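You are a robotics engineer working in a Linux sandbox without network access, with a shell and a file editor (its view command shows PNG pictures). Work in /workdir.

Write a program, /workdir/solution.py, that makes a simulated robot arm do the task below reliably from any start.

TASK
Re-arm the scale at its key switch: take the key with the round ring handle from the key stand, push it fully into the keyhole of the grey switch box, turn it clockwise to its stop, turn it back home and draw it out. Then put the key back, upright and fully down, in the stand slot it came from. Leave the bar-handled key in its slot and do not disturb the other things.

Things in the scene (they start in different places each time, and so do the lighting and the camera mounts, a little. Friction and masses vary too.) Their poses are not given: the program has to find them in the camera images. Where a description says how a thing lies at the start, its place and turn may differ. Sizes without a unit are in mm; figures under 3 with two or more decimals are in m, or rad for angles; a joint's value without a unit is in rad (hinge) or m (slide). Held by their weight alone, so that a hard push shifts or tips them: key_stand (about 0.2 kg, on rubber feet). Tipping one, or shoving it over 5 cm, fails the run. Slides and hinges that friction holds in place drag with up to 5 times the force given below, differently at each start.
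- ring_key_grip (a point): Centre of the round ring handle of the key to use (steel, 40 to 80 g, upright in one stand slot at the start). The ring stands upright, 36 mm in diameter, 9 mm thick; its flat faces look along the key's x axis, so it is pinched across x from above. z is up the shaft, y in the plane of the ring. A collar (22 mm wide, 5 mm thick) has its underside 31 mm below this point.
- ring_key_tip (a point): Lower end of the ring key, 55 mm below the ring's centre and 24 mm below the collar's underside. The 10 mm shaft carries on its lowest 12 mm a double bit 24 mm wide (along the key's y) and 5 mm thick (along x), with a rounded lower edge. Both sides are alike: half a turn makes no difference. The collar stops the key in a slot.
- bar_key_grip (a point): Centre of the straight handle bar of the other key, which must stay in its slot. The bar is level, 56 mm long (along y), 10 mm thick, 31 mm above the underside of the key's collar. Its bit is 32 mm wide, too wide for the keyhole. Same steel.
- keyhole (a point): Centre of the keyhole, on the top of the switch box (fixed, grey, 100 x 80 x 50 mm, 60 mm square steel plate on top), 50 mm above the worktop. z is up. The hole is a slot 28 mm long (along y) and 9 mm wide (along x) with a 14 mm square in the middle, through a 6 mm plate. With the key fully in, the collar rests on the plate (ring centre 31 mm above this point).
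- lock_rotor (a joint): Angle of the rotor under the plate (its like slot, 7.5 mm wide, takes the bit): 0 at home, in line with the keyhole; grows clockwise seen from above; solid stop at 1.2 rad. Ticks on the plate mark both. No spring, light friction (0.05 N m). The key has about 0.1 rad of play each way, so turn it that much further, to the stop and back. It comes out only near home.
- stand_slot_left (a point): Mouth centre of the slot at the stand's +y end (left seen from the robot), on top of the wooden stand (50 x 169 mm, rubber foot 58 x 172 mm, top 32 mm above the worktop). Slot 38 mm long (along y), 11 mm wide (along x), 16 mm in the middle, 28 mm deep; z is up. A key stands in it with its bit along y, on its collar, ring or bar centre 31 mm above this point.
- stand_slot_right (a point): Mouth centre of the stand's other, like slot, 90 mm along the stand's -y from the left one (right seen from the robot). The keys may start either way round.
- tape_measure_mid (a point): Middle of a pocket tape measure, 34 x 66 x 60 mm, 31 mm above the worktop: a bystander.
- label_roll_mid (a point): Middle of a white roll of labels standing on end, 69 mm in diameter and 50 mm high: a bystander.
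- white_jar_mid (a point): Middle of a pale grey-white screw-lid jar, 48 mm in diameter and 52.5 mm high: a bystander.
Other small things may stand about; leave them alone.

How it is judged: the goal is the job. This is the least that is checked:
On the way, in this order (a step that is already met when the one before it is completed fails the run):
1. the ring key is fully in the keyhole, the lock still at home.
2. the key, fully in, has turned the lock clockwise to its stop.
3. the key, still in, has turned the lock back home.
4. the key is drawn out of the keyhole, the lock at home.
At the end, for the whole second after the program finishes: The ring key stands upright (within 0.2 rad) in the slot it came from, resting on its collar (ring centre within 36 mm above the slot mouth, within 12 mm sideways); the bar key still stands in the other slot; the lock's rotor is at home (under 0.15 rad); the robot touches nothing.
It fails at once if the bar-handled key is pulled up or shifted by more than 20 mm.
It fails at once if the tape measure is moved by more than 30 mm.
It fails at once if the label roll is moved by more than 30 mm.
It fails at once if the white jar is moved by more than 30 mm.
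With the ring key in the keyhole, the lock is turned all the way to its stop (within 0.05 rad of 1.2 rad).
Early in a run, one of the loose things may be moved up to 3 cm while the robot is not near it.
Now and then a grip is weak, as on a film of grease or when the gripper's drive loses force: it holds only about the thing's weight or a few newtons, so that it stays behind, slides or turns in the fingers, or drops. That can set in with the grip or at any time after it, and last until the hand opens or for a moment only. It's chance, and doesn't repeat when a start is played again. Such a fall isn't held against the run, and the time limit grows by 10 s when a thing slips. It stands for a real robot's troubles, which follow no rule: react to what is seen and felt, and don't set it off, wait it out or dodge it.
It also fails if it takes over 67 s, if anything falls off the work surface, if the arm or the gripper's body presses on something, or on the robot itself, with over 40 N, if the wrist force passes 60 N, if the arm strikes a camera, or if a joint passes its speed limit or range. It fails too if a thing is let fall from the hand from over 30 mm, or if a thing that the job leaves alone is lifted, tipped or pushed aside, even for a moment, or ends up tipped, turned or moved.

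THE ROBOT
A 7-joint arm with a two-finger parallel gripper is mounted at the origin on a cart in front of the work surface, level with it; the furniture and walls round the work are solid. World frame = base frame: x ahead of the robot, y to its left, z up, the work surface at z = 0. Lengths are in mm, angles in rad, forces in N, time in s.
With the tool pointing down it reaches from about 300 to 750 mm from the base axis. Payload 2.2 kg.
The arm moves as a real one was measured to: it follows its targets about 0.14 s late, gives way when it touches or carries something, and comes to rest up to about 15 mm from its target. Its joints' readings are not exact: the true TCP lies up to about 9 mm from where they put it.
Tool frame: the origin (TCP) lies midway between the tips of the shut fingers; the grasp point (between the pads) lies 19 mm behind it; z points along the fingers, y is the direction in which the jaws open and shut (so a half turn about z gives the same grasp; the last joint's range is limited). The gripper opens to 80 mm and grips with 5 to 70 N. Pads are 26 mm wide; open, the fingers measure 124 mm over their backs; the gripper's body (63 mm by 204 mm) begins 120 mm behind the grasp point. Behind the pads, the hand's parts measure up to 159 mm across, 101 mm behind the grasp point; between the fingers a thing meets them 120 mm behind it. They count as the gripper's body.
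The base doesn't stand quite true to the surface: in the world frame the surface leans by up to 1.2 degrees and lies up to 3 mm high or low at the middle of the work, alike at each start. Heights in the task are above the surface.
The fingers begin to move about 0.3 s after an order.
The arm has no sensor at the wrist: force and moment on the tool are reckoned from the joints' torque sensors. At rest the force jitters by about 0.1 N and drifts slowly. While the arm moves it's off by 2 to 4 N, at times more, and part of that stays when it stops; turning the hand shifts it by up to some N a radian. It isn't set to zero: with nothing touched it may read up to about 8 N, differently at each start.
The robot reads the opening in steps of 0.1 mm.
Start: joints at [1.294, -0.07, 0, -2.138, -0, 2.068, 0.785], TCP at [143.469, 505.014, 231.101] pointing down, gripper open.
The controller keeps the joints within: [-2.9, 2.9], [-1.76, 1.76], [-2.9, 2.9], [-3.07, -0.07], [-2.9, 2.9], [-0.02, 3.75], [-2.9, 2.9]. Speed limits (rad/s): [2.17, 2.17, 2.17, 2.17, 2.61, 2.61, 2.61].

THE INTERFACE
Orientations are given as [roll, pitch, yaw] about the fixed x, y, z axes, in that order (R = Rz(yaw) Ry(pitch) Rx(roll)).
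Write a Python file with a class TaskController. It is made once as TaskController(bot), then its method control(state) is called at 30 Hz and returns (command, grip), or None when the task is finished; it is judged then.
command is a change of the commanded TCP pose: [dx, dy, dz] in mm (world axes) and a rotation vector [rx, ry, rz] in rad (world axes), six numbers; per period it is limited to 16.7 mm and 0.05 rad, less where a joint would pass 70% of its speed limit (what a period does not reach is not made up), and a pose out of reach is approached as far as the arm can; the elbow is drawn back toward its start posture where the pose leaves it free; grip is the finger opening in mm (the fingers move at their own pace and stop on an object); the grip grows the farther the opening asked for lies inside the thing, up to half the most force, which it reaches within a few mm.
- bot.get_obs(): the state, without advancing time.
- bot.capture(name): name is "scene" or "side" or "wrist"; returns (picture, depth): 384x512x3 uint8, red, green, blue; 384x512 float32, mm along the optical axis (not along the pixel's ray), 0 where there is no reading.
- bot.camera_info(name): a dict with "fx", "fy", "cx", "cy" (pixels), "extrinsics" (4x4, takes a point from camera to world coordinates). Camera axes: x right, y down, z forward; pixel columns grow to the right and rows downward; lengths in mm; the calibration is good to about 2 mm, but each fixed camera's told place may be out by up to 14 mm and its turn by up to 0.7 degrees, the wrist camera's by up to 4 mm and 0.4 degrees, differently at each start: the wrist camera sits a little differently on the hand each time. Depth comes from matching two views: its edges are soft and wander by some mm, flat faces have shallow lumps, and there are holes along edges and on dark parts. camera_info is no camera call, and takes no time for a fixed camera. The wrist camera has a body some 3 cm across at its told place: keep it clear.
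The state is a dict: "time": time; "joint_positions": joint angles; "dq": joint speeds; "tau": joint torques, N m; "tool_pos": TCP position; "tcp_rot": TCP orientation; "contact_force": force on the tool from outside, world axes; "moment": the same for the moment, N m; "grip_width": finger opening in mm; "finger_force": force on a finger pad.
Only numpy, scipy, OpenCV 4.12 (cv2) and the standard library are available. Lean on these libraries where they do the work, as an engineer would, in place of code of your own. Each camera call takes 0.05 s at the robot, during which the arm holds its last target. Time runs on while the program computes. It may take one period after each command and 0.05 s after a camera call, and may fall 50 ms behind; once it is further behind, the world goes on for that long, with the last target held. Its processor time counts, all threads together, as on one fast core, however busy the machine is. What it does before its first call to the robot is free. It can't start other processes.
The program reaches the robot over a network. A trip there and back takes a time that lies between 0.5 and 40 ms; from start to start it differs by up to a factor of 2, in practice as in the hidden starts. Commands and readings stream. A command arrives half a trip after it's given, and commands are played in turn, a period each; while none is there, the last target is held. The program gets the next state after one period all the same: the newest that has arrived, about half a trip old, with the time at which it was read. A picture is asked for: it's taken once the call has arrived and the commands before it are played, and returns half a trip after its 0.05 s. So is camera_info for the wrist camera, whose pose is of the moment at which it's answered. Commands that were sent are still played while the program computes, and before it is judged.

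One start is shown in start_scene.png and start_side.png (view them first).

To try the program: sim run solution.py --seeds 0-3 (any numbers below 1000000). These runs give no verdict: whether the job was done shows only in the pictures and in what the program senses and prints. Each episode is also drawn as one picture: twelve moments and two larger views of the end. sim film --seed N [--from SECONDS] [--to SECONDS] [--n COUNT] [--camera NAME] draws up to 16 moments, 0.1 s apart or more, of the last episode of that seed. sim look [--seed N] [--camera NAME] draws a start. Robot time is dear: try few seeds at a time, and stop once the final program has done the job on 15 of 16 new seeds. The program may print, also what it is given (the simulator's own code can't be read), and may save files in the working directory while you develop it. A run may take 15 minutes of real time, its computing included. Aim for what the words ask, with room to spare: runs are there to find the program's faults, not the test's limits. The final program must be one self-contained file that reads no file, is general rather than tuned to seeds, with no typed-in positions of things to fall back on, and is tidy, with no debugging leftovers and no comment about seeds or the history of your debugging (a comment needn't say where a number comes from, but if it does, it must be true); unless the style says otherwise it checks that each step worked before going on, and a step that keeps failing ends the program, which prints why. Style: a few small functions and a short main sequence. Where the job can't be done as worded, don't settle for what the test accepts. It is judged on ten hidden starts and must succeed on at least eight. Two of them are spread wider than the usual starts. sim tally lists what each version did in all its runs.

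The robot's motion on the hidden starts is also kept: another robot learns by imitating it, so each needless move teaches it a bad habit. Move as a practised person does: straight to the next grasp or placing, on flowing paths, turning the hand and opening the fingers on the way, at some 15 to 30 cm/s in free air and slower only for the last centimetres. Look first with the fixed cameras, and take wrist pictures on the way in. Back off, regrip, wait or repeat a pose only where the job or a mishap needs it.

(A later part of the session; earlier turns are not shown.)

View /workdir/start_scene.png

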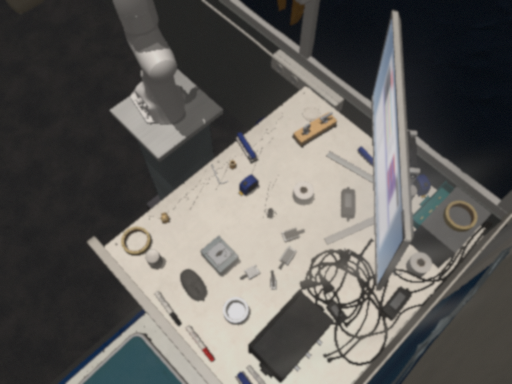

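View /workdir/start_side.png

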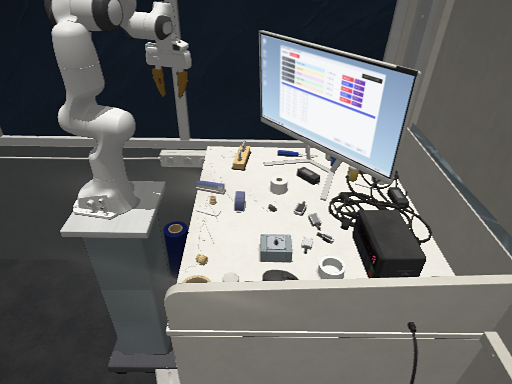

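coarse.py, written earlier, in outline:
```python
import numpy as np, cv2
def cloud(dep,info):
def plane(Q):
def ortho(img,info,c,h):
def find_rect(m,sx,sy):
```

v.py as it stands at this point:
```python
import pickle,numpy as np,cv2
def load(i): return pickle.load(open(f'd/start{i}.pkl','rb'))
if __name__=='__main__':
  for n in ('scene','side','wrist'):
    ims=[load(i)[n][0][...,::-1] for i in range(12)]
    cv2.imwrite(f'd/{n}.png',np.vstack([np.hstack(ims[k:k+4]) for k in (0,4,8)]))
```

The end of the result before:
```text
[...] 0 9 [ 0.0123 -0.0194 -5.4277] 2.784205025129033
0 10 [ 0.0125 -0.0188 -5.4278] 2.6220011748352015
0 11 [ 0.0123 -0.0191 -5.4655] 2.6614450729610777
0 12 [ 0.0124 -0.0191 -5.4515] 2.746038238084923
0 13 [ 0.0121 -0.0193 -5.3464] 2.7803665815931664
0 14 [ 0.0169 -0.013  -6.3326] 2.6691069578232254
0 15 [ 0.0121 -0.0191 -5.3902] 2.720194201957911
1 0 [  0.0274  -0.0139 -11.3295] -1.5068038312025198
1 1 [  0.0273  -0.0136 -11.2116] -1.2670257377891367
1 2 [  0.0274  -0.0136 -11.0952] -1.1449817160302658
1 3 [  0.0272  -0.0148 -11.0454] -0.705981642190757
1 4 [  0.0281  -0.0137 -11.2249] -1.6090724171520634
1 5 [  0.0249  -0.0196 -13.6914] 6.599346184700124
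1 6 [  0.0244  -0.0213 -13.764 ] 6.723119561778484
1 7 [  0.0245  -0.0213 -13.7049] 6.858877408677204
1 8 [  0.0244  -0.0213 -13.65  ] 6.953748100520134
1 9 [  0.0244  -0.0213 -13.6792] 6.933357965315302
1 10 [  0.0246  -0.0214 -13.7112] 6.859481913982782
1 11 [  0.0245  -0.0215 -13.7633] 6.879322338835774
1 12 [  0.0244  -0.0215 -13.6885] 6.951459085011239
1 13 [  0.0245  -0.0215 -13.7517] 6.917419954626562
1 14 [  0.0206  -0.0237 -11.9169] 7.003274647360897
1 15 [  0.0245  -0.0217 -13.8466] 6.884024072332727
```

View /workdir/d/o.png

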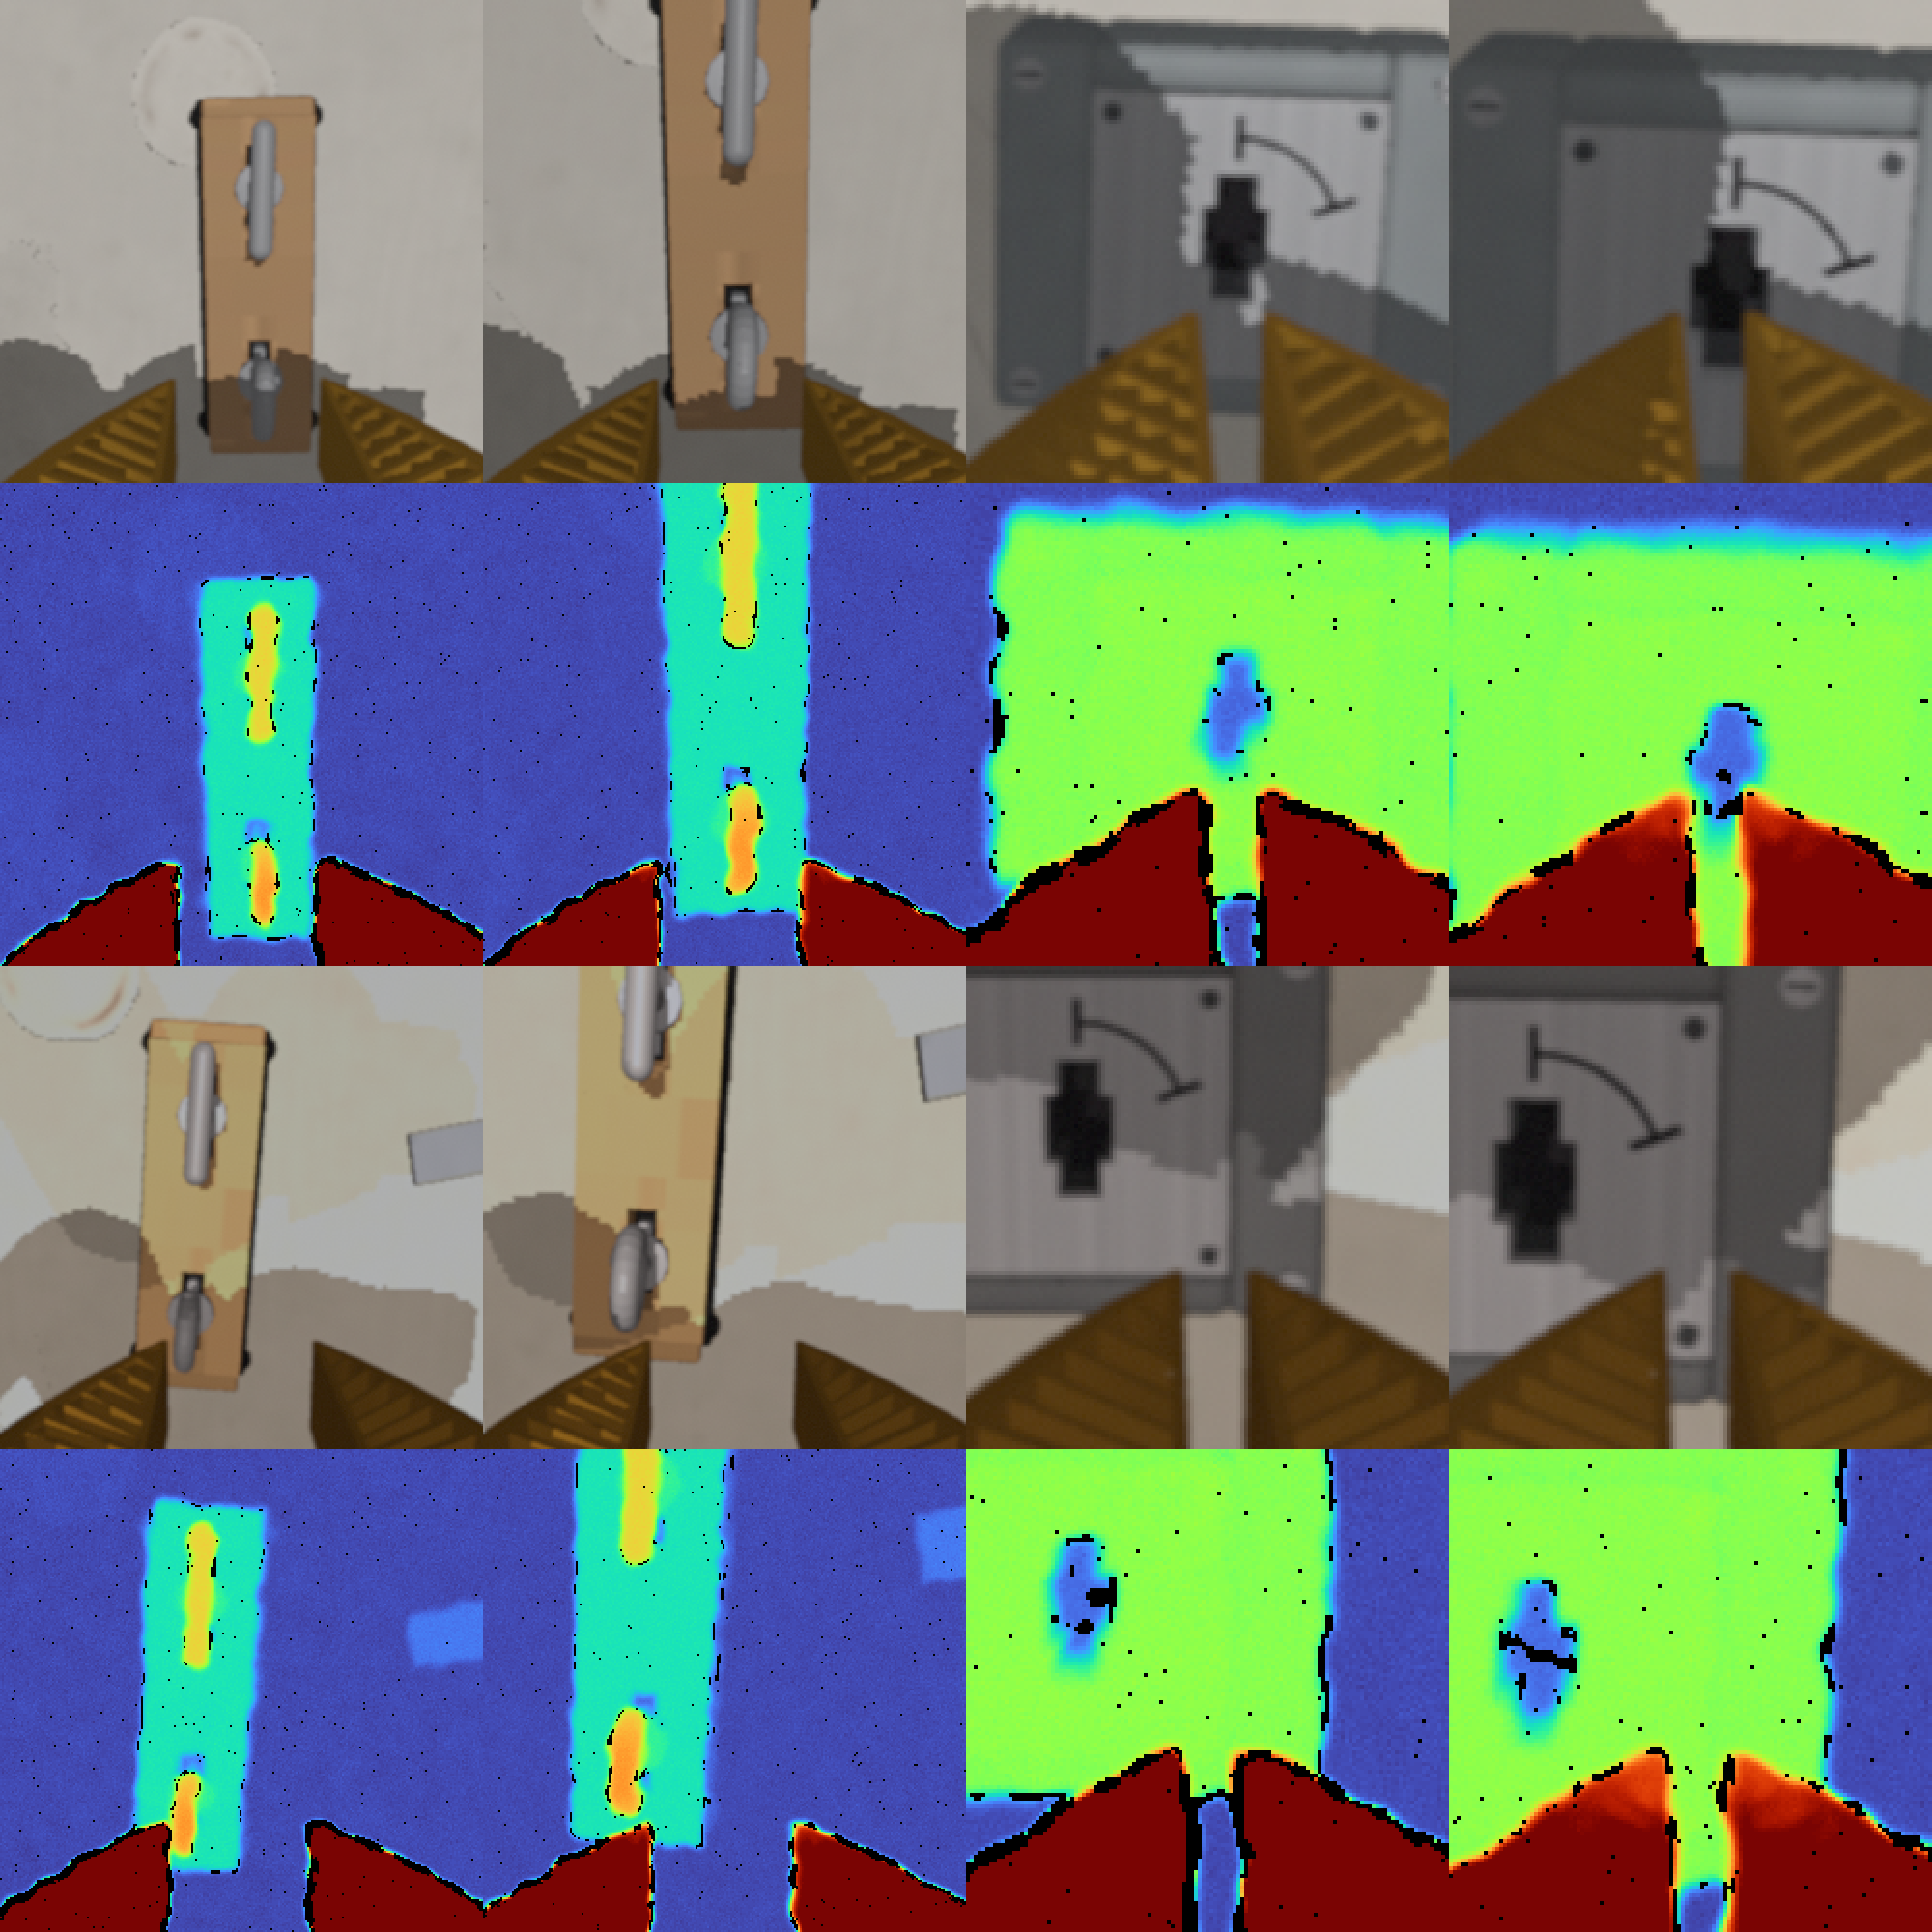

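```bash
cd /workdir; cat > c.py <<'E'
import pickle,numpy as np,cv2,sys
from coarse import *
from v import load
from scipy.spatial.transform import Rotation as R
np.set_printoptions(precision=2,suppress=True,linewidth=200)
def T(o):
    M=np.eye(4);M[:3,:3]=R.from_euler('xyz',o['tcp_rot']).as_matrix();M[:3,3]=o['tool_pos'];return M
def samp(img,info,E,P):
    P=(P-E[:3,3])@E[:3,:3]
    return cv2.remap(img,np.float32(P[...,0]/P[...,2]*info['fx']+info['cx']),np.float32(P[...,1]/P[...,2]*info['fy']+info['cy']),cv2.INTER_CUBIC)
def tips(im,dep,info,o):
    X=np.linalg.inv(T(o))@info['extrinsics'];w=o['grip_width']
    f=np.float32(im);ch=(f[...,0]-f[...,2]);out=[]
    P=cloud(dep,dict(info,extrinsics=X))
    sat=ch/(f[...,0]+f[...,2]+5)
    m=(sat>.33)&(cv2.dilate(np.uint8((dep>0)&(dep<210)),np.ones((9,9)))>0)
    for s in (-1,1):
        v,u=np.nonzero(m&((np.arange(512)-277)*s>0));k=v.argmin()
        c=cv2.cornerSubPix(np.float32(ch),np.float32([[u[k],v[k]]]),(7,7),(1,1),(3,30,.01))[0]
        r=X[:3,:3]@[(c[0]-info['cx'])/info['fx'],(c[1]-info['cy'])/info['fy'],1]
        out.append(X[:3,3]-r*X[2,3]/r[2])
    # inner faces
    ys=[]
    for s in(-1,1):
        k=(dep>0)&(abs(P[...,1]-s*w/2)<6)&(abs(P[...,0])<6)&(P[...,2]<-15)&(P[...,2]>-60);ys.append(np.median(P[k][:,1])-s*w/2)
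    k=(dep>0)&(abs(P[...,1])>w/2+5)&(P[...,2]<-25)&(P[...,2]>-60)
    print((out[0]+out[1])/2,out[1]-out[0]-[0,w,0],np.array(ys),np.percentile(P[k][:,0],[50,90]))
    return P
for i in range(12):
    d=load(i);P=tips(*d['wrist'],d['obs'])
Q=P[(d['wrist'][1]>0)&(P[...,2]<10)]
a=np.zeros((800,1200,3),'u1')
for x,y,z in Q:
    if z>-90:
        cv2.circle(a,(int(200+x*8),int(720+z*8)),0,(255,255,255) if y>0 else (0,255,0))
        if y>0:cv2.circle(a,(int(200+y*8),int(720+z*8)),0,(255,255,255))
a[720]=100;a[:,200]=100;a[:,520]=100
im,dep,info=load(0)['wrist'];X=np.linalg.inv(T(load(0)['obs']))@info['extrinsics']
a[:400,800:]=cv2.resize(im[210:290,150:230,::-1],(400,400),interpolation=0);a[400:,800:]=cv2.resize(im[210:290,330:410,::-1],(400,400),interpolation=0)
b=[]
for i in (0,1):
    log,pics=pickle.load(open(f'd/ex{i}.pkl','rb'))
    print()
    for k in (0,2,5,14): tips(*pics[k][:4])
    im,dep,info,s0,s1=pics[5 if i==0 else 7]
    P=cloud(dep,info);c=plane(P[(dep>0)&(abs(P[...,2])<20)][::7]);h=P[...,2]-P[...,:2]@c[:2]-c[2]
    ctr=P[205,279] if i==0 else P[199,232]
    ctr=P[(abs(h-50)<3)&(np.linalg.norm(P[...,:2]-ctr[:2],axis=-1)<30)];print('h',np.median(ctr[:,2]-ctr[:,:2]@c[:2]-c[2]));ctr=ctr.mean(0)
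    x,y=np.meshgrid(ctr[0]+np.arange(-300,300)/6,ctr[1]-np.arange(-300,300)/6)
    r=samp(im,info,info['extrinsics'],np.stack([x,y,c[0]*x+c[1]*y+c[2]+50],-1));b.append(r[...,::-1])
    g=np.float32(r.mean(2));q=g/cv2.morphologyEx(g,cv2.MORPH_CLOSE,np.ones((101,101)))
    q2=g/cv2.morphologyEx(g,cv2.MORPH_CLOSE,np.ones((41,41)))
    for mm in (g<52,q2<.7):
      n,l,st,ce=cv2.connectedComponentsWithStats(np.uint8(mm));print(np.c_[ce/6,st[:,4]/36][(st[:,4]>150)])
cv2.imwrite('d/o.png',np.vstack([a,np.hstack(b)]))
E
python3 c.py
```

View /workdir/d/o.png

```text
[10.01  2.67 -0.  ] [-0.72  1.07 -0.  ] [2.77 2.28] [  9.87 106.97]
[ 9.45  1.15 -0.  ] [-3.01  5.49 -0.  ] [-1.05 -1.81] [ 10.32 107.43]
[9.91 2.4  0.  ] [-1.25 -0.08  0.  ] [2.03 1.62] [  8.83 106.61]
[12.08  1.64  0.  ] [-0.67  1.38  0.  ] [1.71 0.92] [ 12.02 107.4 ]
[14.12  1.41  0.  ] [-0.31 -0.76  0.  ] [1.87 0.62] [ 13.18 107.58]
[15.63  2.68  0.  ] [-1.18  0.05  0.  ] [2.57 1.9 ] [ 14.44 107.34]
[11.2   2.99  0.  ] [-0.61  1.95  0.  ] [3.12 1.71] [ 11.98 106.89]
[11.72  0.69  0.  ] [-0.55  1.22  0.  ] [ 0.27 -0.53] [ 11.66 106.84]
[11.08  0.65  0.  ] [-1.24  1.42  0.  ] [ 0.01 -0.2 ] [ 10.32 107.11]
[10.88  5.98  0.  ] [-3.64  6.36 -0.  ] [3.   2.77] [ 11.62 107.35]
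[10.73 -0.98  0.  ] [-1.08 -0.11  0.  ] [-1.25 -1.8 ] [  9.85 106.99]
[10.11  2.96  0.  ] [-0.84 -0.73  0.  ] [2.74 1.93] [  8.92 106.17]

[9.95 1.86 0.  ] [ 0.06 -0.63  0.  ] [2.97 2.27] [8.77 9.92]
[9.88 1.26 0.  ] [1.36 2.45 0.  ] [2.84 2.3 ] [8.96 9.99]
[10.17  2.43  0.  ] [-0.17  0.62  0.  ] [3.07 2.57] [8.92 9.99]
[10.49  2.43  0.  ] [0.16 0.54 0.  ] [3.03 2.34] [ 9.02 10.07]
h 50.18244371012635
[[  50.04   49.93 9740.28]
 [  47.67   44.23  219.67]
 [  14.46   60.96    4.53]
 [  41.12   95.54   22.  ]]
[[  50.27   50.13 9329.31]
 [  73.67    9.39  219.36]
 [  31.8    11.65    8.03]
 [  63.01   33.53   51.22]
 [  80.92   29.      7.22]
 [  51.07   34.39   39.92]
 [  54.31   42.09    9.53]
 [  44.74   50.74   56.78]
 [  15.18   61.83   13.72]
 [  21.12   66.68   11.58]
 [  20.92   76.23   44.5 ]
 [  17.33   82.65   54.83]
 [  60.09   78.3     4.5 ]
 [  10.13   90.75  116.31]
 [   1.07   97.25   11.97]]

[12.22  1.52  0.  ] [-3.23 -1.44  0.  ] [-0.02 -0.04] [ 9.94 11.04]
[47.56  5.22  0.  ] [-73.43  -9.12   0.  ] [ 0.12 -0.28] [10.12 11.23]
[11.59  0.6   0.  ] [0.29 0.57 0.  ] [0.14 0.25] [10.37 11.51]
[12.25 -0.79  0.  ] [0.12 0.15 0.  ] [-0.22 -0.97] [10.98 12.07]
h 49.451877497722776
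[[  50.16   48.65 9588.94]
 [  66.46   39.9    13.36]
 [  28.68   47.28   53.86]
 [  59.96   55.81    4.42]
 [  35.27   65.34    6.36]
 [   8.48   65.97    5.  ]
 [  39.42   85.84  261.53]
 [  57.56   74.79    8.39]
 [  81.52   97.8    47.47]
 [  62.47   99.08    4.97]]
[[  49.99   49.11 9620.36]
 [  74.59   41.02   60.42]
 [  29.56   47.08   49.83]
 [  59.9    55.81    9.67]
 [  47.18   68.95   60.44]
 [   8.49   65.97   10.08]
 [  40.11   85.66  146.06]
 [  32.96   82.98    7.17]
 [  62.46   98.8    10.  ]
 [  90.55   98.94   18.17]]
```

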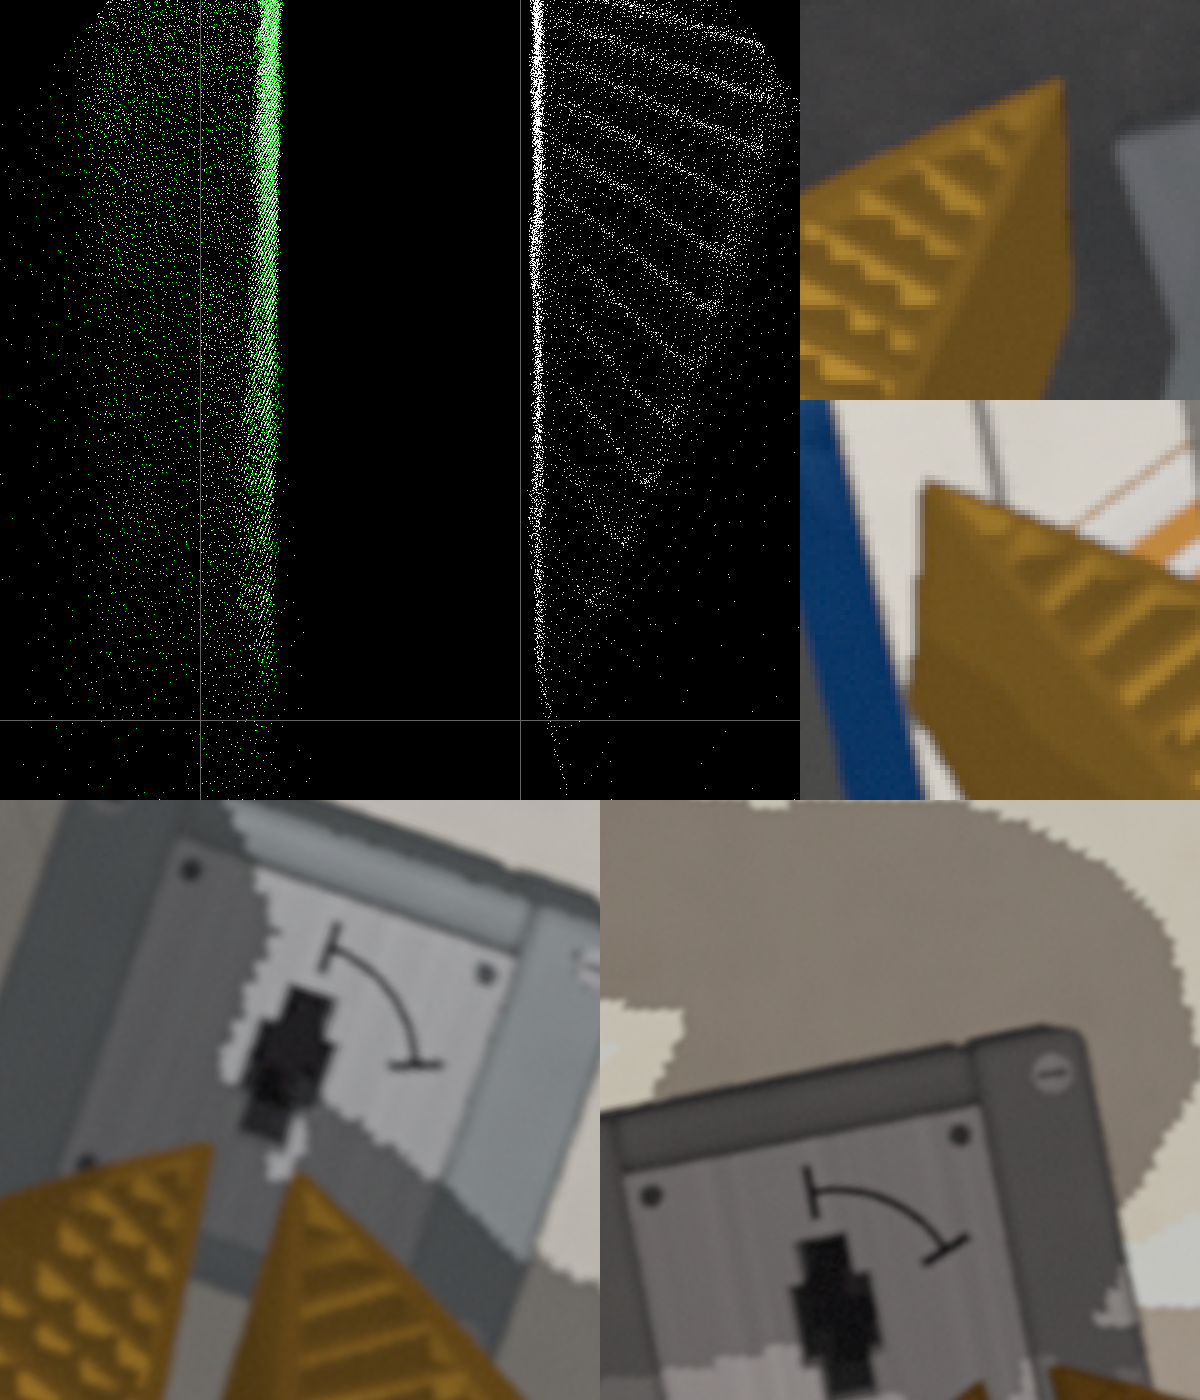

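```bash
cd /workdir; cat > solution.py <<'E'
"""Re-arm the scale: fetch the ring key, work the key switch, put the key back."""
from collections import deque

import cv2
import numpy as np
from scipy.optimize import least_squares, minimize
from scipy.spatial.transform import Rotation

cv2.setNumThreads(1)

DT = 1 / 30
STAND = (50, 169, 32)           # size along x, y, z
BOX = (100, 80, 50)
SLOT_OFFSET = 45                # slot centre from the stand's middle
RING_HEIGHT = 31                # ring centre above the collar's underside
KEY_DEPTH = 24                  # tip below the collar's underside
GRASP_DEPTH = 19                # grasp point behind the TCP
FINGER_FRONT = 10.5             # tool x of the fingers' ribbed side, as depth sees it
OPEN, SHUT = 40, 0


class Failed(Exception):
    """A step that could not be made to work."""


# ---------------------------------------------------------------- geometry

def pose(position=(0, 0, 0), rotvec=(0, 0, 0)):
    T = np.eye(4)
    T[:3, :3], T[:3, 3] = Rotation.from_rotvec(rotvec).as_matrix(), position
    return T


def apply(T, points):
    return points @ T[:3, :3].T + T[:3, 3]


def difference(a, b):
    """Shift and rotation vector, in world axes, that lead from pose b to pose a."""
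    return np.r_[a[:3, 3] - b[:3, 3], Rotation.from_matrix(a[:3, :3] @ b[:3, :3].T).as_rotvec()]


def displaced(T, step):
    moved = pose(rotvec=step[3:]) @ T
    moved[:3, 3] = T[:3, 3] + step[:3]
    return moved


def tool_pose(state):
    return pose(state["tool_pos"], Rotation.from_euler("xyz", state["tcp_rot"]).as_rotvec())


def fit_plane(points):
    """Coefficients of z = a x + b y + c through most of the points."""
    near = np.abs(points[:, 2] - np.median(points[:, 2])) < 15
    A = np.c_[points[:, :2], np.ones(len(points))]
    for _ in range(5):
        plane = np.linalg.lstsq(A[near], points[near, 2], rcond=None)[0]
        error = points[:, 2] - A @ plane
        near = np.abs(error) < 2.5 * error[near].std()
    return plane


inv = np.linalg.inv
PINCH = pose((0, 0, -GRASP_DEPTH), np.array([1, 1, 0]) * np.pi / np.sqrt(2))  # tool in the ring's frame


# ------------------------------------------------------------------ vision

class View:
    """One picture, with its points in the world and their heights over the worktop."""

    def __init__(self, picture, depth, info, camera):
        self.rgb, self.camera, self.valid = np.float32(picture) + 1, camera, depth > 0
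        self.focal, self.centre = np.array([info["fx"], info["fy"]]), np.array([info["cx"], info["cy"]])
        K = np.array([[info["fx"], 0, info["cx"]], [0, info["fy"], info["cy"]], [0, 0, 1]])
        v, u = np.indices(depth.shape, np.float32)
        self.points = cv2.transform(cv2.merge([u * depth, v * depth, depth]),
                                    np.c_[camera[:3, :3] @ inv(K), camera[:3, 3]])
        few = self.points[::4, ::4][self.valid[::4, ::4]]
        self.plane = fit_plane(few[(np.abs(few[:, 2]) < 60) & (np.hypot(few[:, 0], few[:, 1]) < 800)])
        self.height = self.points[..., 2] - self.worktop(self.points[..., :2])
        self.height[~self.valid] = np.nan

    def worktop(self, xy):
        return np.float32(xy[..., 0] * self.plane[0] + xy[..., 1] * self.plane[1] + self.plane[2])

    def frame(self, x, y, yaw, height):
        """Pose of a thing that stands square on the worktop."""
        lean = (self.plane[1], -self.plane[0], 0)
        return pose((x, y, self.worktop(np.array([x, y])) + height), lean) @ pose(rotvec=(0, 0, yaw))

    def sample(self, image, points):
        """Values of an image where a 2-D array of world points appears in it."""
        seen = apply(inv(self.camera), points)
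        pixels = seen[..., :2] / seen[..., 2:] * self.focal + self.centre
        return cv2.remap(image, np.float32(pixels), None, cv2.INTER_LINEAR)


def find_block(view, evidence, size, centre, reach, yaws, cell):
    """Best place of a block's top in an image of evidence from -1 to 1: (score, pose)."""
    steps = np.arange(-reach, reach, cell, dtype=float)
    grid = np.dstack(np.meshgrid(centre[0] + steps, centre[1] + steps))
    plan = view.sample(np.float32(evidence), np.dstack([grid, view.worktop(grid) + size[2]]))
    half = int((np.hypot(*size[:2]) / 2 + 15) / cell)
    x, y = np.meshgrid(*[np.arange(-half, half + 1) * cell] * 2)
    found = []
    for yaw in yaws:
        c, s = np.cos(yaw), np.sin(yaw)
        out = np.maximum(np.abs(c * x + s * y) - size[0] / 2, np.abs(c * y - s * x) - size[1] / 2)
        top, rim = out < 0, (out > 0) & (out < 12)
        _, score, _, (u, v) = cv2.minMaxLoc(cv2.filter2D(plan, -1, np.float32(top / top.sum() - rim / rim.sum())))
        found.append((score / 2, *grid[v, u], yaw))
    score, *place = max(found)
    return score, view.frame(*place, size[2])


def outline(corners):
    """Points along a counter-clockwise polygon, each with its outward normal."""
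    edges = []
    for a, b in zip(np.array(corners, float), np.roll(corners, -1, 0)):
        length = np.linalg.norm(b - a)
        along = (b - a) / length
        edges += [[*(a + d * along), 0, along[1], -along[0], 0] for d in np.linspace(1, length - 1, int(length) - 1)]
    return np.array(edges)


def fit_edges(view, image, edges, guess, gap):
    """Slide and turn a pose until the image rises most across the edges: (mean rise, pose)."""
    pairs = np.stack([edges[:, :3] - gap * edges[:, 3:], edges[:, :3] + gap * edges[:, 3:]])

    def placed(p):
        return guess @ pose((p[0], p[1], 0), (0, 0, p[2] / 40))

    def cost(p):
        inner, outer = view.sample(image, apply(placed(p), pairs))
        return -np.nansum(outer - inner) / len(edges)

    start = min(([x, y, 0] for x in (-3, -1.5, 0, 1.5, 3) for y in (-4.5, -3, -1.5, 0, 1.5, 3, 4.5)), key=cost)
    best = minimize(cost, start, method="Nelder-Mead",
                    options={"initial_simplex": start + np.eye(4, 3), "xatol": 0.08, "fatol": 1})
    return -best.fun, placed(best.x)


QUARTER = [(7, -7), (7, 7), (4.5, 7), (4.5, 14), (-4.5, 14), (-4.5, 7)]
SCREWS = [[x + 2 * np.cos(a), y + 2 * np.sin(a), 0, np.cos(a), np.sin(a), 0]
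          for x in (-26, 26) for y in (-26, 26) for a in np.arange(12) * np.pi / 6]
PLATE_EDGES = np.vstack([outline(QUARTER + [(-x, -y) for x, y in QUARTER]), SCREWS])
STAND_EDGES = outline(np.array([(1, -1), (1, 1), (-1, 1), (-1, -1)]) * STAND[:2] / 2)


def heading(T):
    return np.arctan2(T[1, 0], T[0, 0])


def survey(bot):
    """Rough poses of the stand's and the box's tops, from the overhead camera."""
    info = bot.camera_info("scene")
    view = View(*bot.capture("scene"), info, info["extrinsics"])
    warmth = (view.rgb[..., 0] - view.rgb[..., 2]) / (view.rgb[..., 0] + view.rgb[..., 2])
    warmth -= np.median(warmth[np.abs(view.height) < 8])
    wood = (warmth > 0.1) & (view.height > 12) & (view.height < 90)
    grey = (np.abs(warmth) < 0.25) & (np.abs(view.height - BOX[2]) < 20)
    poses = []
    for name, mask, size in (("key stand", wood, STAND), ("switch box", grey, BOX)):
        score, top = find_block(view, 2.0 * mask - 1, size, (500, 0), 560, np.arange(-1.52, 1.6, 0.08), 5)
        print(name, score, top[:3, 3], heading(top))  #DBG
        if score < 0.3:
            raise Failed(f"the {name} is not to be seen")
        poses.append(top)
    return poses


def block_near(view, size, guess):
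    """A block's top, from the depth in a wrist picture."""
    evidence = np.where(view.height < size[2] + 20, np.sign(view.height - 0.7 * size[2]), 0)
    return find_block(view, evidence, size, guess[:2, 3], 170, heading(guess) + np.arange(-0.35, 0.36, 0.05), 2.5)


def find_stand(view, guess):
    score, top = block_near(view, STAND, guess)
    drop = np.where(view.height < STAND[2] + 8, 1 - np.clip(view.height / STAND[2], 0.3, 1), np.nan)
    rise, top = fit_edges(view, drop, STAND_EDGES, top, 2.5)
    print("stand", score, rise, top[:3, 3], heading(top))  #DBG
    return top


def find_keyhole(view, guess, rough):
    score = 0
    if rough:
        score, guess = block_near(view, BOX, guess)
    else:
        guess = view.frame(*guess[:2, 3], heading(guess), BOX[2])
    hidden = cv2.dilate(np.uint8(view.height > BOX[2] + 6), np.ones((7, 7))) > 0
    brightness = np.where(hidden, np.nan, np.sqrt(view.rgb[..., 1]))
    rise, top = fit_edges(view, brightness, PLATE_EDGES, guess, 0.9)
    print("hole", score, rise, top[:3, 3], heading(top))  #DBG
    return top


def find_ring(view, stand):
    """Which slot holds the ring key, and the ring's pose."""
    points = apply(inv(stand), view.points[view.height > STAND[2] + 25])
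    points = points[(np.abs(points[:, 0]) < 10) & (points[:, 2] < 55)]
    handles = {y: points[np.abs(points[:, 1] - y) < 22] for y in (-SLOT_OFFSET, SLOT_OFFSET)}
    slot = max(handles, key=lambda y: np.sum(handles[y][:, 2] > RING_HEIGHT + 11))
    top = handles[slot][handles[slot][:, 2] > RING_HEIGHT + 6]

    def off_ring(centre):
        d = top - centre
        return np.hypot(np.hypot(d[:, 1], d[:, 2]) - 13.5, d[:, 0]) - 4.5

    centre = least_squares(off_ring, [0, slot, RING_HEIGHT], loss="cauchy", f_scale=0.5).x
    print("ring", slot, centre, len(top))  #DBG
    return slot, stand @ pose((centre[0], centre[1], RING_HEIGHT))


# ------------------------------------------------------------------ motion

class Robot:
    """Overlapping smooth strokes, tracked by a loop that cancels the arm's lag and friction."""

    def __init__(self, bot):
        self.bot, self.info = bot, bot.camera_info("wrist")
        self.read(bot.get_obs())
        self.mount = inv(self.tool) @ self.info["extrinsics"]
        self.goal = self.command = self.tool
        self.path = deque([self.tool] * 3, maxlen=3)
        self.strokes, self.trim, self.grip = [], np.zeros(6), OPEN
        self.trim_gain = np.ones(6)

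    def read(self, state):
        self.state, self.tool = state, tool_pose(state)

    def calibrate(self):
        """Shift the wrist camera's told place until the fingers' faces are seen where they are."""
        view = self.look()
        x, y, z = apply(inv(self.tool), view.points[view.valid]).T
        side = np.abs(y) - self.state["grip_width"] / 2
        finger = (z > -60) & (z < -15) & (np.abs(x) < 25)
        front = np.median(x[finger & (side > 5) & (side < 20)]) - FINGER_FRONT
        pad = finger & (np.abs(side) < 7) & (np.abs(x - front) < 6)
        middle = (np.median(y[pad & (y > 0)]) + np.median(y[pad & (y < 0)])) / 2
        print("calib", front, middle)  #DBG
        self.mount = pose((-front, -middle, 0)) @ self.mount

    def look(self):
        before = self.state
        picture, depth = self.bot.capture("wrist")
        self.read(self.bot.get_obs())
        tool = displaced(self.tool, 0.5 * difference(tool_pose(before), self.tool))
        return View(picture, depth, self.info, tool @ self.mount)

    def step(self):
        """The command for one period."""
        self.strokes = [(span, phase + rate, rate) for span, phase, rate in self.strokes if phase + rate < 1]
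        wanted = self.goal
        for span, u, _ in reversed(self.strokes):
            wanted = displaced(wanted, span * (u ** 3 * (10 - 15 * u + 6 * u * u) - 1))
        velocity = difference(wanted, self.path[-1]) / DT
        error = difference(self.path[0], self.tool)
        self.path.append(wanted)
        limit = np.repeat([15, 0.1], 3)
        self.trim = np.clip(self.trim + KI * DT * self.trim_gain * np.clip(error, -limit / 7, limit / 7), -limit, limit)
        step = difference(displaced(wanted, LEAD * velocity + KP * error + self.trim), self.command)
        step /= max(1, np.linalg.norm(step[:3]) / 16, np.linalg.norm(step[3:]) / 0.048)
        self.command = displaced(self.command, step)
        return step, self.grip

    def move(self, goal, seconds, share=1.0):
        """Start a stroke to the goal, and return when that share of its time is over."""
        self.strokes.append((difference(goal, self.goal), 0, DT / seconds))
        self.goal = goal
        yield from self.wait(share * seconds)

    def wait(self, seconds, until=lambda: False):
        for _ in range(round(seconds / DT)):
            if until():
                return True
            yield
        return until()

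    def settle(self, within, seconds=1.0):
        return (yield from self.wait(seconds, lambda: np.linalg.norm(difference(self.goal, self.tool)[:2]) < within))


KP, KI, LEAD = 1.0, 7, 0.1


def up(height, back=0):
    return pose((0, -back, height))


def job(robot):
    stand, box = survey(robot.bot)
    robot.calibrate()
    robot.grip = 70
    yield from robot.move(stand @ up(140, 45) @ PINCH, 2.2, 0.92)
    view = robot.look()
    stand = find_stand(view, stand)
    slot, ring = find_ring(view, stand)
    robot.grip = OPEN
    yield from robot.move(ring @ up(50) @ PINCH, 0.9)
    view = robot.look()
    stand = find_stand(view, stand)
    slot, ring = find_ring(view, stand)
    yield from robot.move(ring @ PINCH, 0.8)
    yield from robot.settle(1)
    view = robot.look()
    find_ring(view, find_stand(view, stand))
    robot.grip = SHUT
    yield from robot.wait(1)
    robot.look()
    hold = inv(ring) @ robot.tool
    print("hold", difference(hold, PINCH), robot.state["grip_width"], robot.state["finger_force"])
    hold = pose((0, hold[1, 3], hold[2, 3] + GRASP_DEPTH + RING_HEIGHT)) @ PINCH
    yield from robot.move(ring @ up(90) @ PINCH, 1.0, 0.6)
    robot.look()
    yield from robot.move(box @ up(85, 15) @ hold, 2.6, 0.5)
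    robot.look()
    yield from robot.wait(1.2)
    box = find_keyhole(robot.look(), box, True)
    yield from robot.move(box @ up(34) @ hold, 0.9)
    box = find_keyhole(robot.look(), box, False)
    yield from robot.move(box @ up(30) @ hold, 0.3)
    yield from robot.settle(0.6)
    find_keyhole(robot.look(), box, False)
    robot.trim_gain[:] = 0
    yield from robot.move(box @ up(-2) @ hold, 1.0)
    yield from robot.wait(.3)
    robot.look()
    e = difference(robot.tool, box @ hold)
    print("in", e)
    if e[2] > 4:
        return
    yield from robot.move(box @ pose((0, 0, -2), (0, 0, -1.45)) @ hold, 1.8)
    yield from robot.wait(.4)
    robot.look()
    print("turned", difference(robot.tool, box @ hold))
    yield from robot.move(box @ pose((0, 0, -2), (0, 0, 0.15)) @ hold, 1.8)
    yield from robot.wait(.4)
    print("back", difference(robot.tool, box @ hold))
    yield from robot.move(box @ hold, .4)
    yield from robot.move(box @ up(85) @ hold, 1.0, 0.6)
    robot.trim_gain[:] = 1
    robot.look()
    yield from robot.move(stand @ up(75, 10 - slot) @ hold, 2.6, 0.95)
    stand = find_stand(robot.look(), stand)
    yield from robot.move(stand @ up(32, -slot) @ hold, 0.8)
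    yield from robot.settle(1)
    find_stand(robot.look(), stand)
    robot.trim_gain[:] = 0
    yield from robot.move(stand @ up(-1, -slot) @ hold, 1.0)
    yield from robot.wait(.3)
    print("down", difference(robot.tool, stand @ up(0, -slot) @ hold))
    robot.grip = OPEN
    yield from robot.wait(.6)
    yield from robot.move(stand @ up(70, -slot) @ hold, 1.0)
    view = robot.look()
    find_ring(view, find_stand(view, stand))


class TaskController:
    def __init__(self, bot):
        self.robot = Robot(bot)
        self.job = job(self.robot)

    def control(self, state):
        self.robot.read(state)
        try:
            next(self.job)
        except StopIteration:
            return None
        except Failed as reason:
            print("Stopped:", reason)
            return None
        return self.robot.step()
E
cat > tail.py <<'E'

import pickle as _pk, builtins as _b
np.set_printoptions(precision=3,suppress=True,linewidth=200)
_T=[0]
def print(*a): _b.print(f'[{_T[0]:.1f}]',*[round(float(x),3) if isinstance(x,(float,np.floating)) else x for x in a])
class _Bot:
    def __init__(s,b): s.b=b;s.pics=[]
    def get_obs(s): return s.b.get_obs()
    def camera_info(s,n): return s.b.camera_info(n)
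    def capture(s,n): return s.b.capture(n)
_pics=[];_vi=View.__init__
def _init(s,p,d,i,c): _pics.append((p,d,i,c,_T[0],_R[0].mount if _R else None));_vi(s,p,d,i,c)
View.__init__=_init;_R=[]
_TC=TaskController
class TaskController(_TC):
    def __init__(s,bot): s.log=[];super().__init__(bot);_R.append(s.robot)
    def control(s,st):
        _T[0]=st['time']
        try: c=super().control(st)
        except Exception:
            import traceback;_b.print(traceback.format_exc());c=None
        r=s.robot;s.log.append((st,r.path[-1],r.command,r.grip))
        if c is None: _pk.dump((s.log,_pics),open('/workdir/d/runSEED.pkl','wb'))
        return c
E
cat > go.sh <<'E'
#!/bin/bash
cd /workdir
for s in "$@"; do (cat solution.py; sed "s/SEED/$s/" tail.py) > d/dev$s.py; sim run d/dev$s.py --seeds $s | grep -v '^1 run'; done
E
chmod +x go.sh; ./go.sh 0 1
cat > show.py <<'E'
import pickle,sys,cv2,numpy as np
# show.py crop|full seed...
ims=[]
for s in sys.argv[2:]:
    log,pics=pickle.load(open(f'd/run{s}.pkl','rb'))
    for k,p in enumerate(pics):
        if k<2: continue
        im=p[0][...,::-1].copy()
        im=cv2.resize(im[160:290,215:345],(390,390),interpolation=cv2.INTER_CUBIC) if sys.argv[1]=='crop' else cv2.resize(im,(400,300))
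        cv2.putText(im,f'{s}:{k} t={p[4]:.1f}',(5,15),0,.5,(0,255,0));ims.append(im)
while len(ims)%5: ims.append(ims[0]*0)
cv2.imwrite('d/o.png',np.vstack([np.hstack(ims[k:k+5]) for k in range(0,len(ims),5)]))
E
python3 show.py crop 0
```

View /workdir/d/o.png

```text
seed 0: ran (25.98 s, 0.32 s of it while the program computed)
  peaks (forces smoothed over 0.04 s; joint_speed as a share of its limit): {'wrist_N': 4.33, 'joint_speed': 0.55}
  printed:
    [0.0] key stand 0.588 [435.    305.     54.298] 0.08
    [0.0] switch box 0.839 [ 405.  -155.    73.4] -0.32
    [0.0] calib -1.794 2.542
    [2.4] stand 0.866 0.636 [439.766 302.226  30.107] 0.108
    [2.4] ring -45 [ -0.212 -44.996  30.96 ] 336
    [3.4] stand 0.77 0.605 [439.403 302.646  30.37 ] 0.105
    [3.4] ring -45 [  0.352 -45.243  31.434] 676
    [4.4] stand 0.646 0.418 [439.174 304.13   30.768] 0.105
    [4.4] ring -45 [  0.573 -45.82   31.653] 1248
    [5.4] hold [-1.831  0.73  -0.087  0.001  0.004  0.007] 7.07 35.0
    [8.8] hole 0.783 2.21 [ 406.498 -170.272   52.635] -0.337
    [9.8] hole 0 1.765 [ 406.694 -170.167   53.133] -0.335
    [10.2] hole 0 1.525 [ 406.119 -170.882   52.704] -0.338
    [11.5] in [-1.191  0.48  -0.584  0.001 -0.004 -0.001]
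    [13.8] turned [-0.602  0.037 -0.124  0.025 -0.03  -1.424]
    [16.1] back [-0.605 -0.451 -0.071 -0.    -0.005  0.143]
    [19.6] stand 0.707 0.567 [439.209 302.854  30.013] 0.11
    [21.5] stand 0.626 0.511 [439.067 302.27   30.086] 0.118
    [22.9] down [-3.184 -2.708  1.046  0.001  0.002  0.   ]
    [24.5] stand 0.797 0.618 [438.19  302.375  30.225] 0.111
    [24.5] ring -45 [ -2.305 -48.413  31.373] 542
seed 0 drawn, picture: /workdir/pics/film_15_0.png
seed 1: ran (26.45 s, 0.31 s of it while the program computed)
  peaks (forces smoothed over 0.04 s; joint_speed as a share of its limit): {'wrist_N': 6.96, 'joint_speed': 0.54}
  printed:
    [0.0] key stand 0.626 [455.   230.    24.83] 0.0
    [0.0] switch box 0.872 [ 570.    -130.      46.404] 0.32
    [0.0] calib -0.985 -1.43
    [2.4] stand 0.887 0.617 [445.523 226.273  31.483] -0.046
    [2.4] ring 45 [ 0.147 44.792 30.966] 483
    [3.4] stand 0.671 0.474 [446.164 228.347  32.269] -0.05
    [3.4] ring 45 [-0.615 44.039 30.838] 596
    [4.4] stand 0.49 0.268 [445.766 229.496  32.03 ] -0.031
    [4.4] ring 45 [ 0.05  43.028 31.257] 1107
    [5.5] hold [-2.256  1.08  -0.362 -0.     0.003  0.004] 7.07 35.0
    [8.9] hole 0.833 1.902 [ 559.459 -134.806   55.723] 0.314
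    [9.9] hole 0 1.046 [ 558.932 -136.08    55.62 ] 0.314
    [10.5] hole 0 1.166 [ 559.011 -135.948   55.656] 0.314
    [11.9] in [-0.472 -0.217 -1.078  0.001  0.003  0.002]
    [14.2] turned [ 0.018 -0.154 -0.957  0.025 -0.029 -1.431]
    [16.5] back [ 0.403  0.099 -0.92  -0.002  0.005  0.136]
    [20.0] stand 0.347 0.277 [447.535 226.913  32.049] -0.036
    [21.9] stand 0.319 0.211 [450.034 227.413  32.041] 0.014
    [23.3] down [-3.292 -2.378  0.644 -0.001  0.002 -0.005]
    [24.9] stand 0.713 0.543 [445.928 227.504  32.117] -0.045
    [24.9] ring 45 [-0.833 38.991 31.1  ] 498
seed 1 drawn, picture: /workdir/pics/film_16_1.png
```

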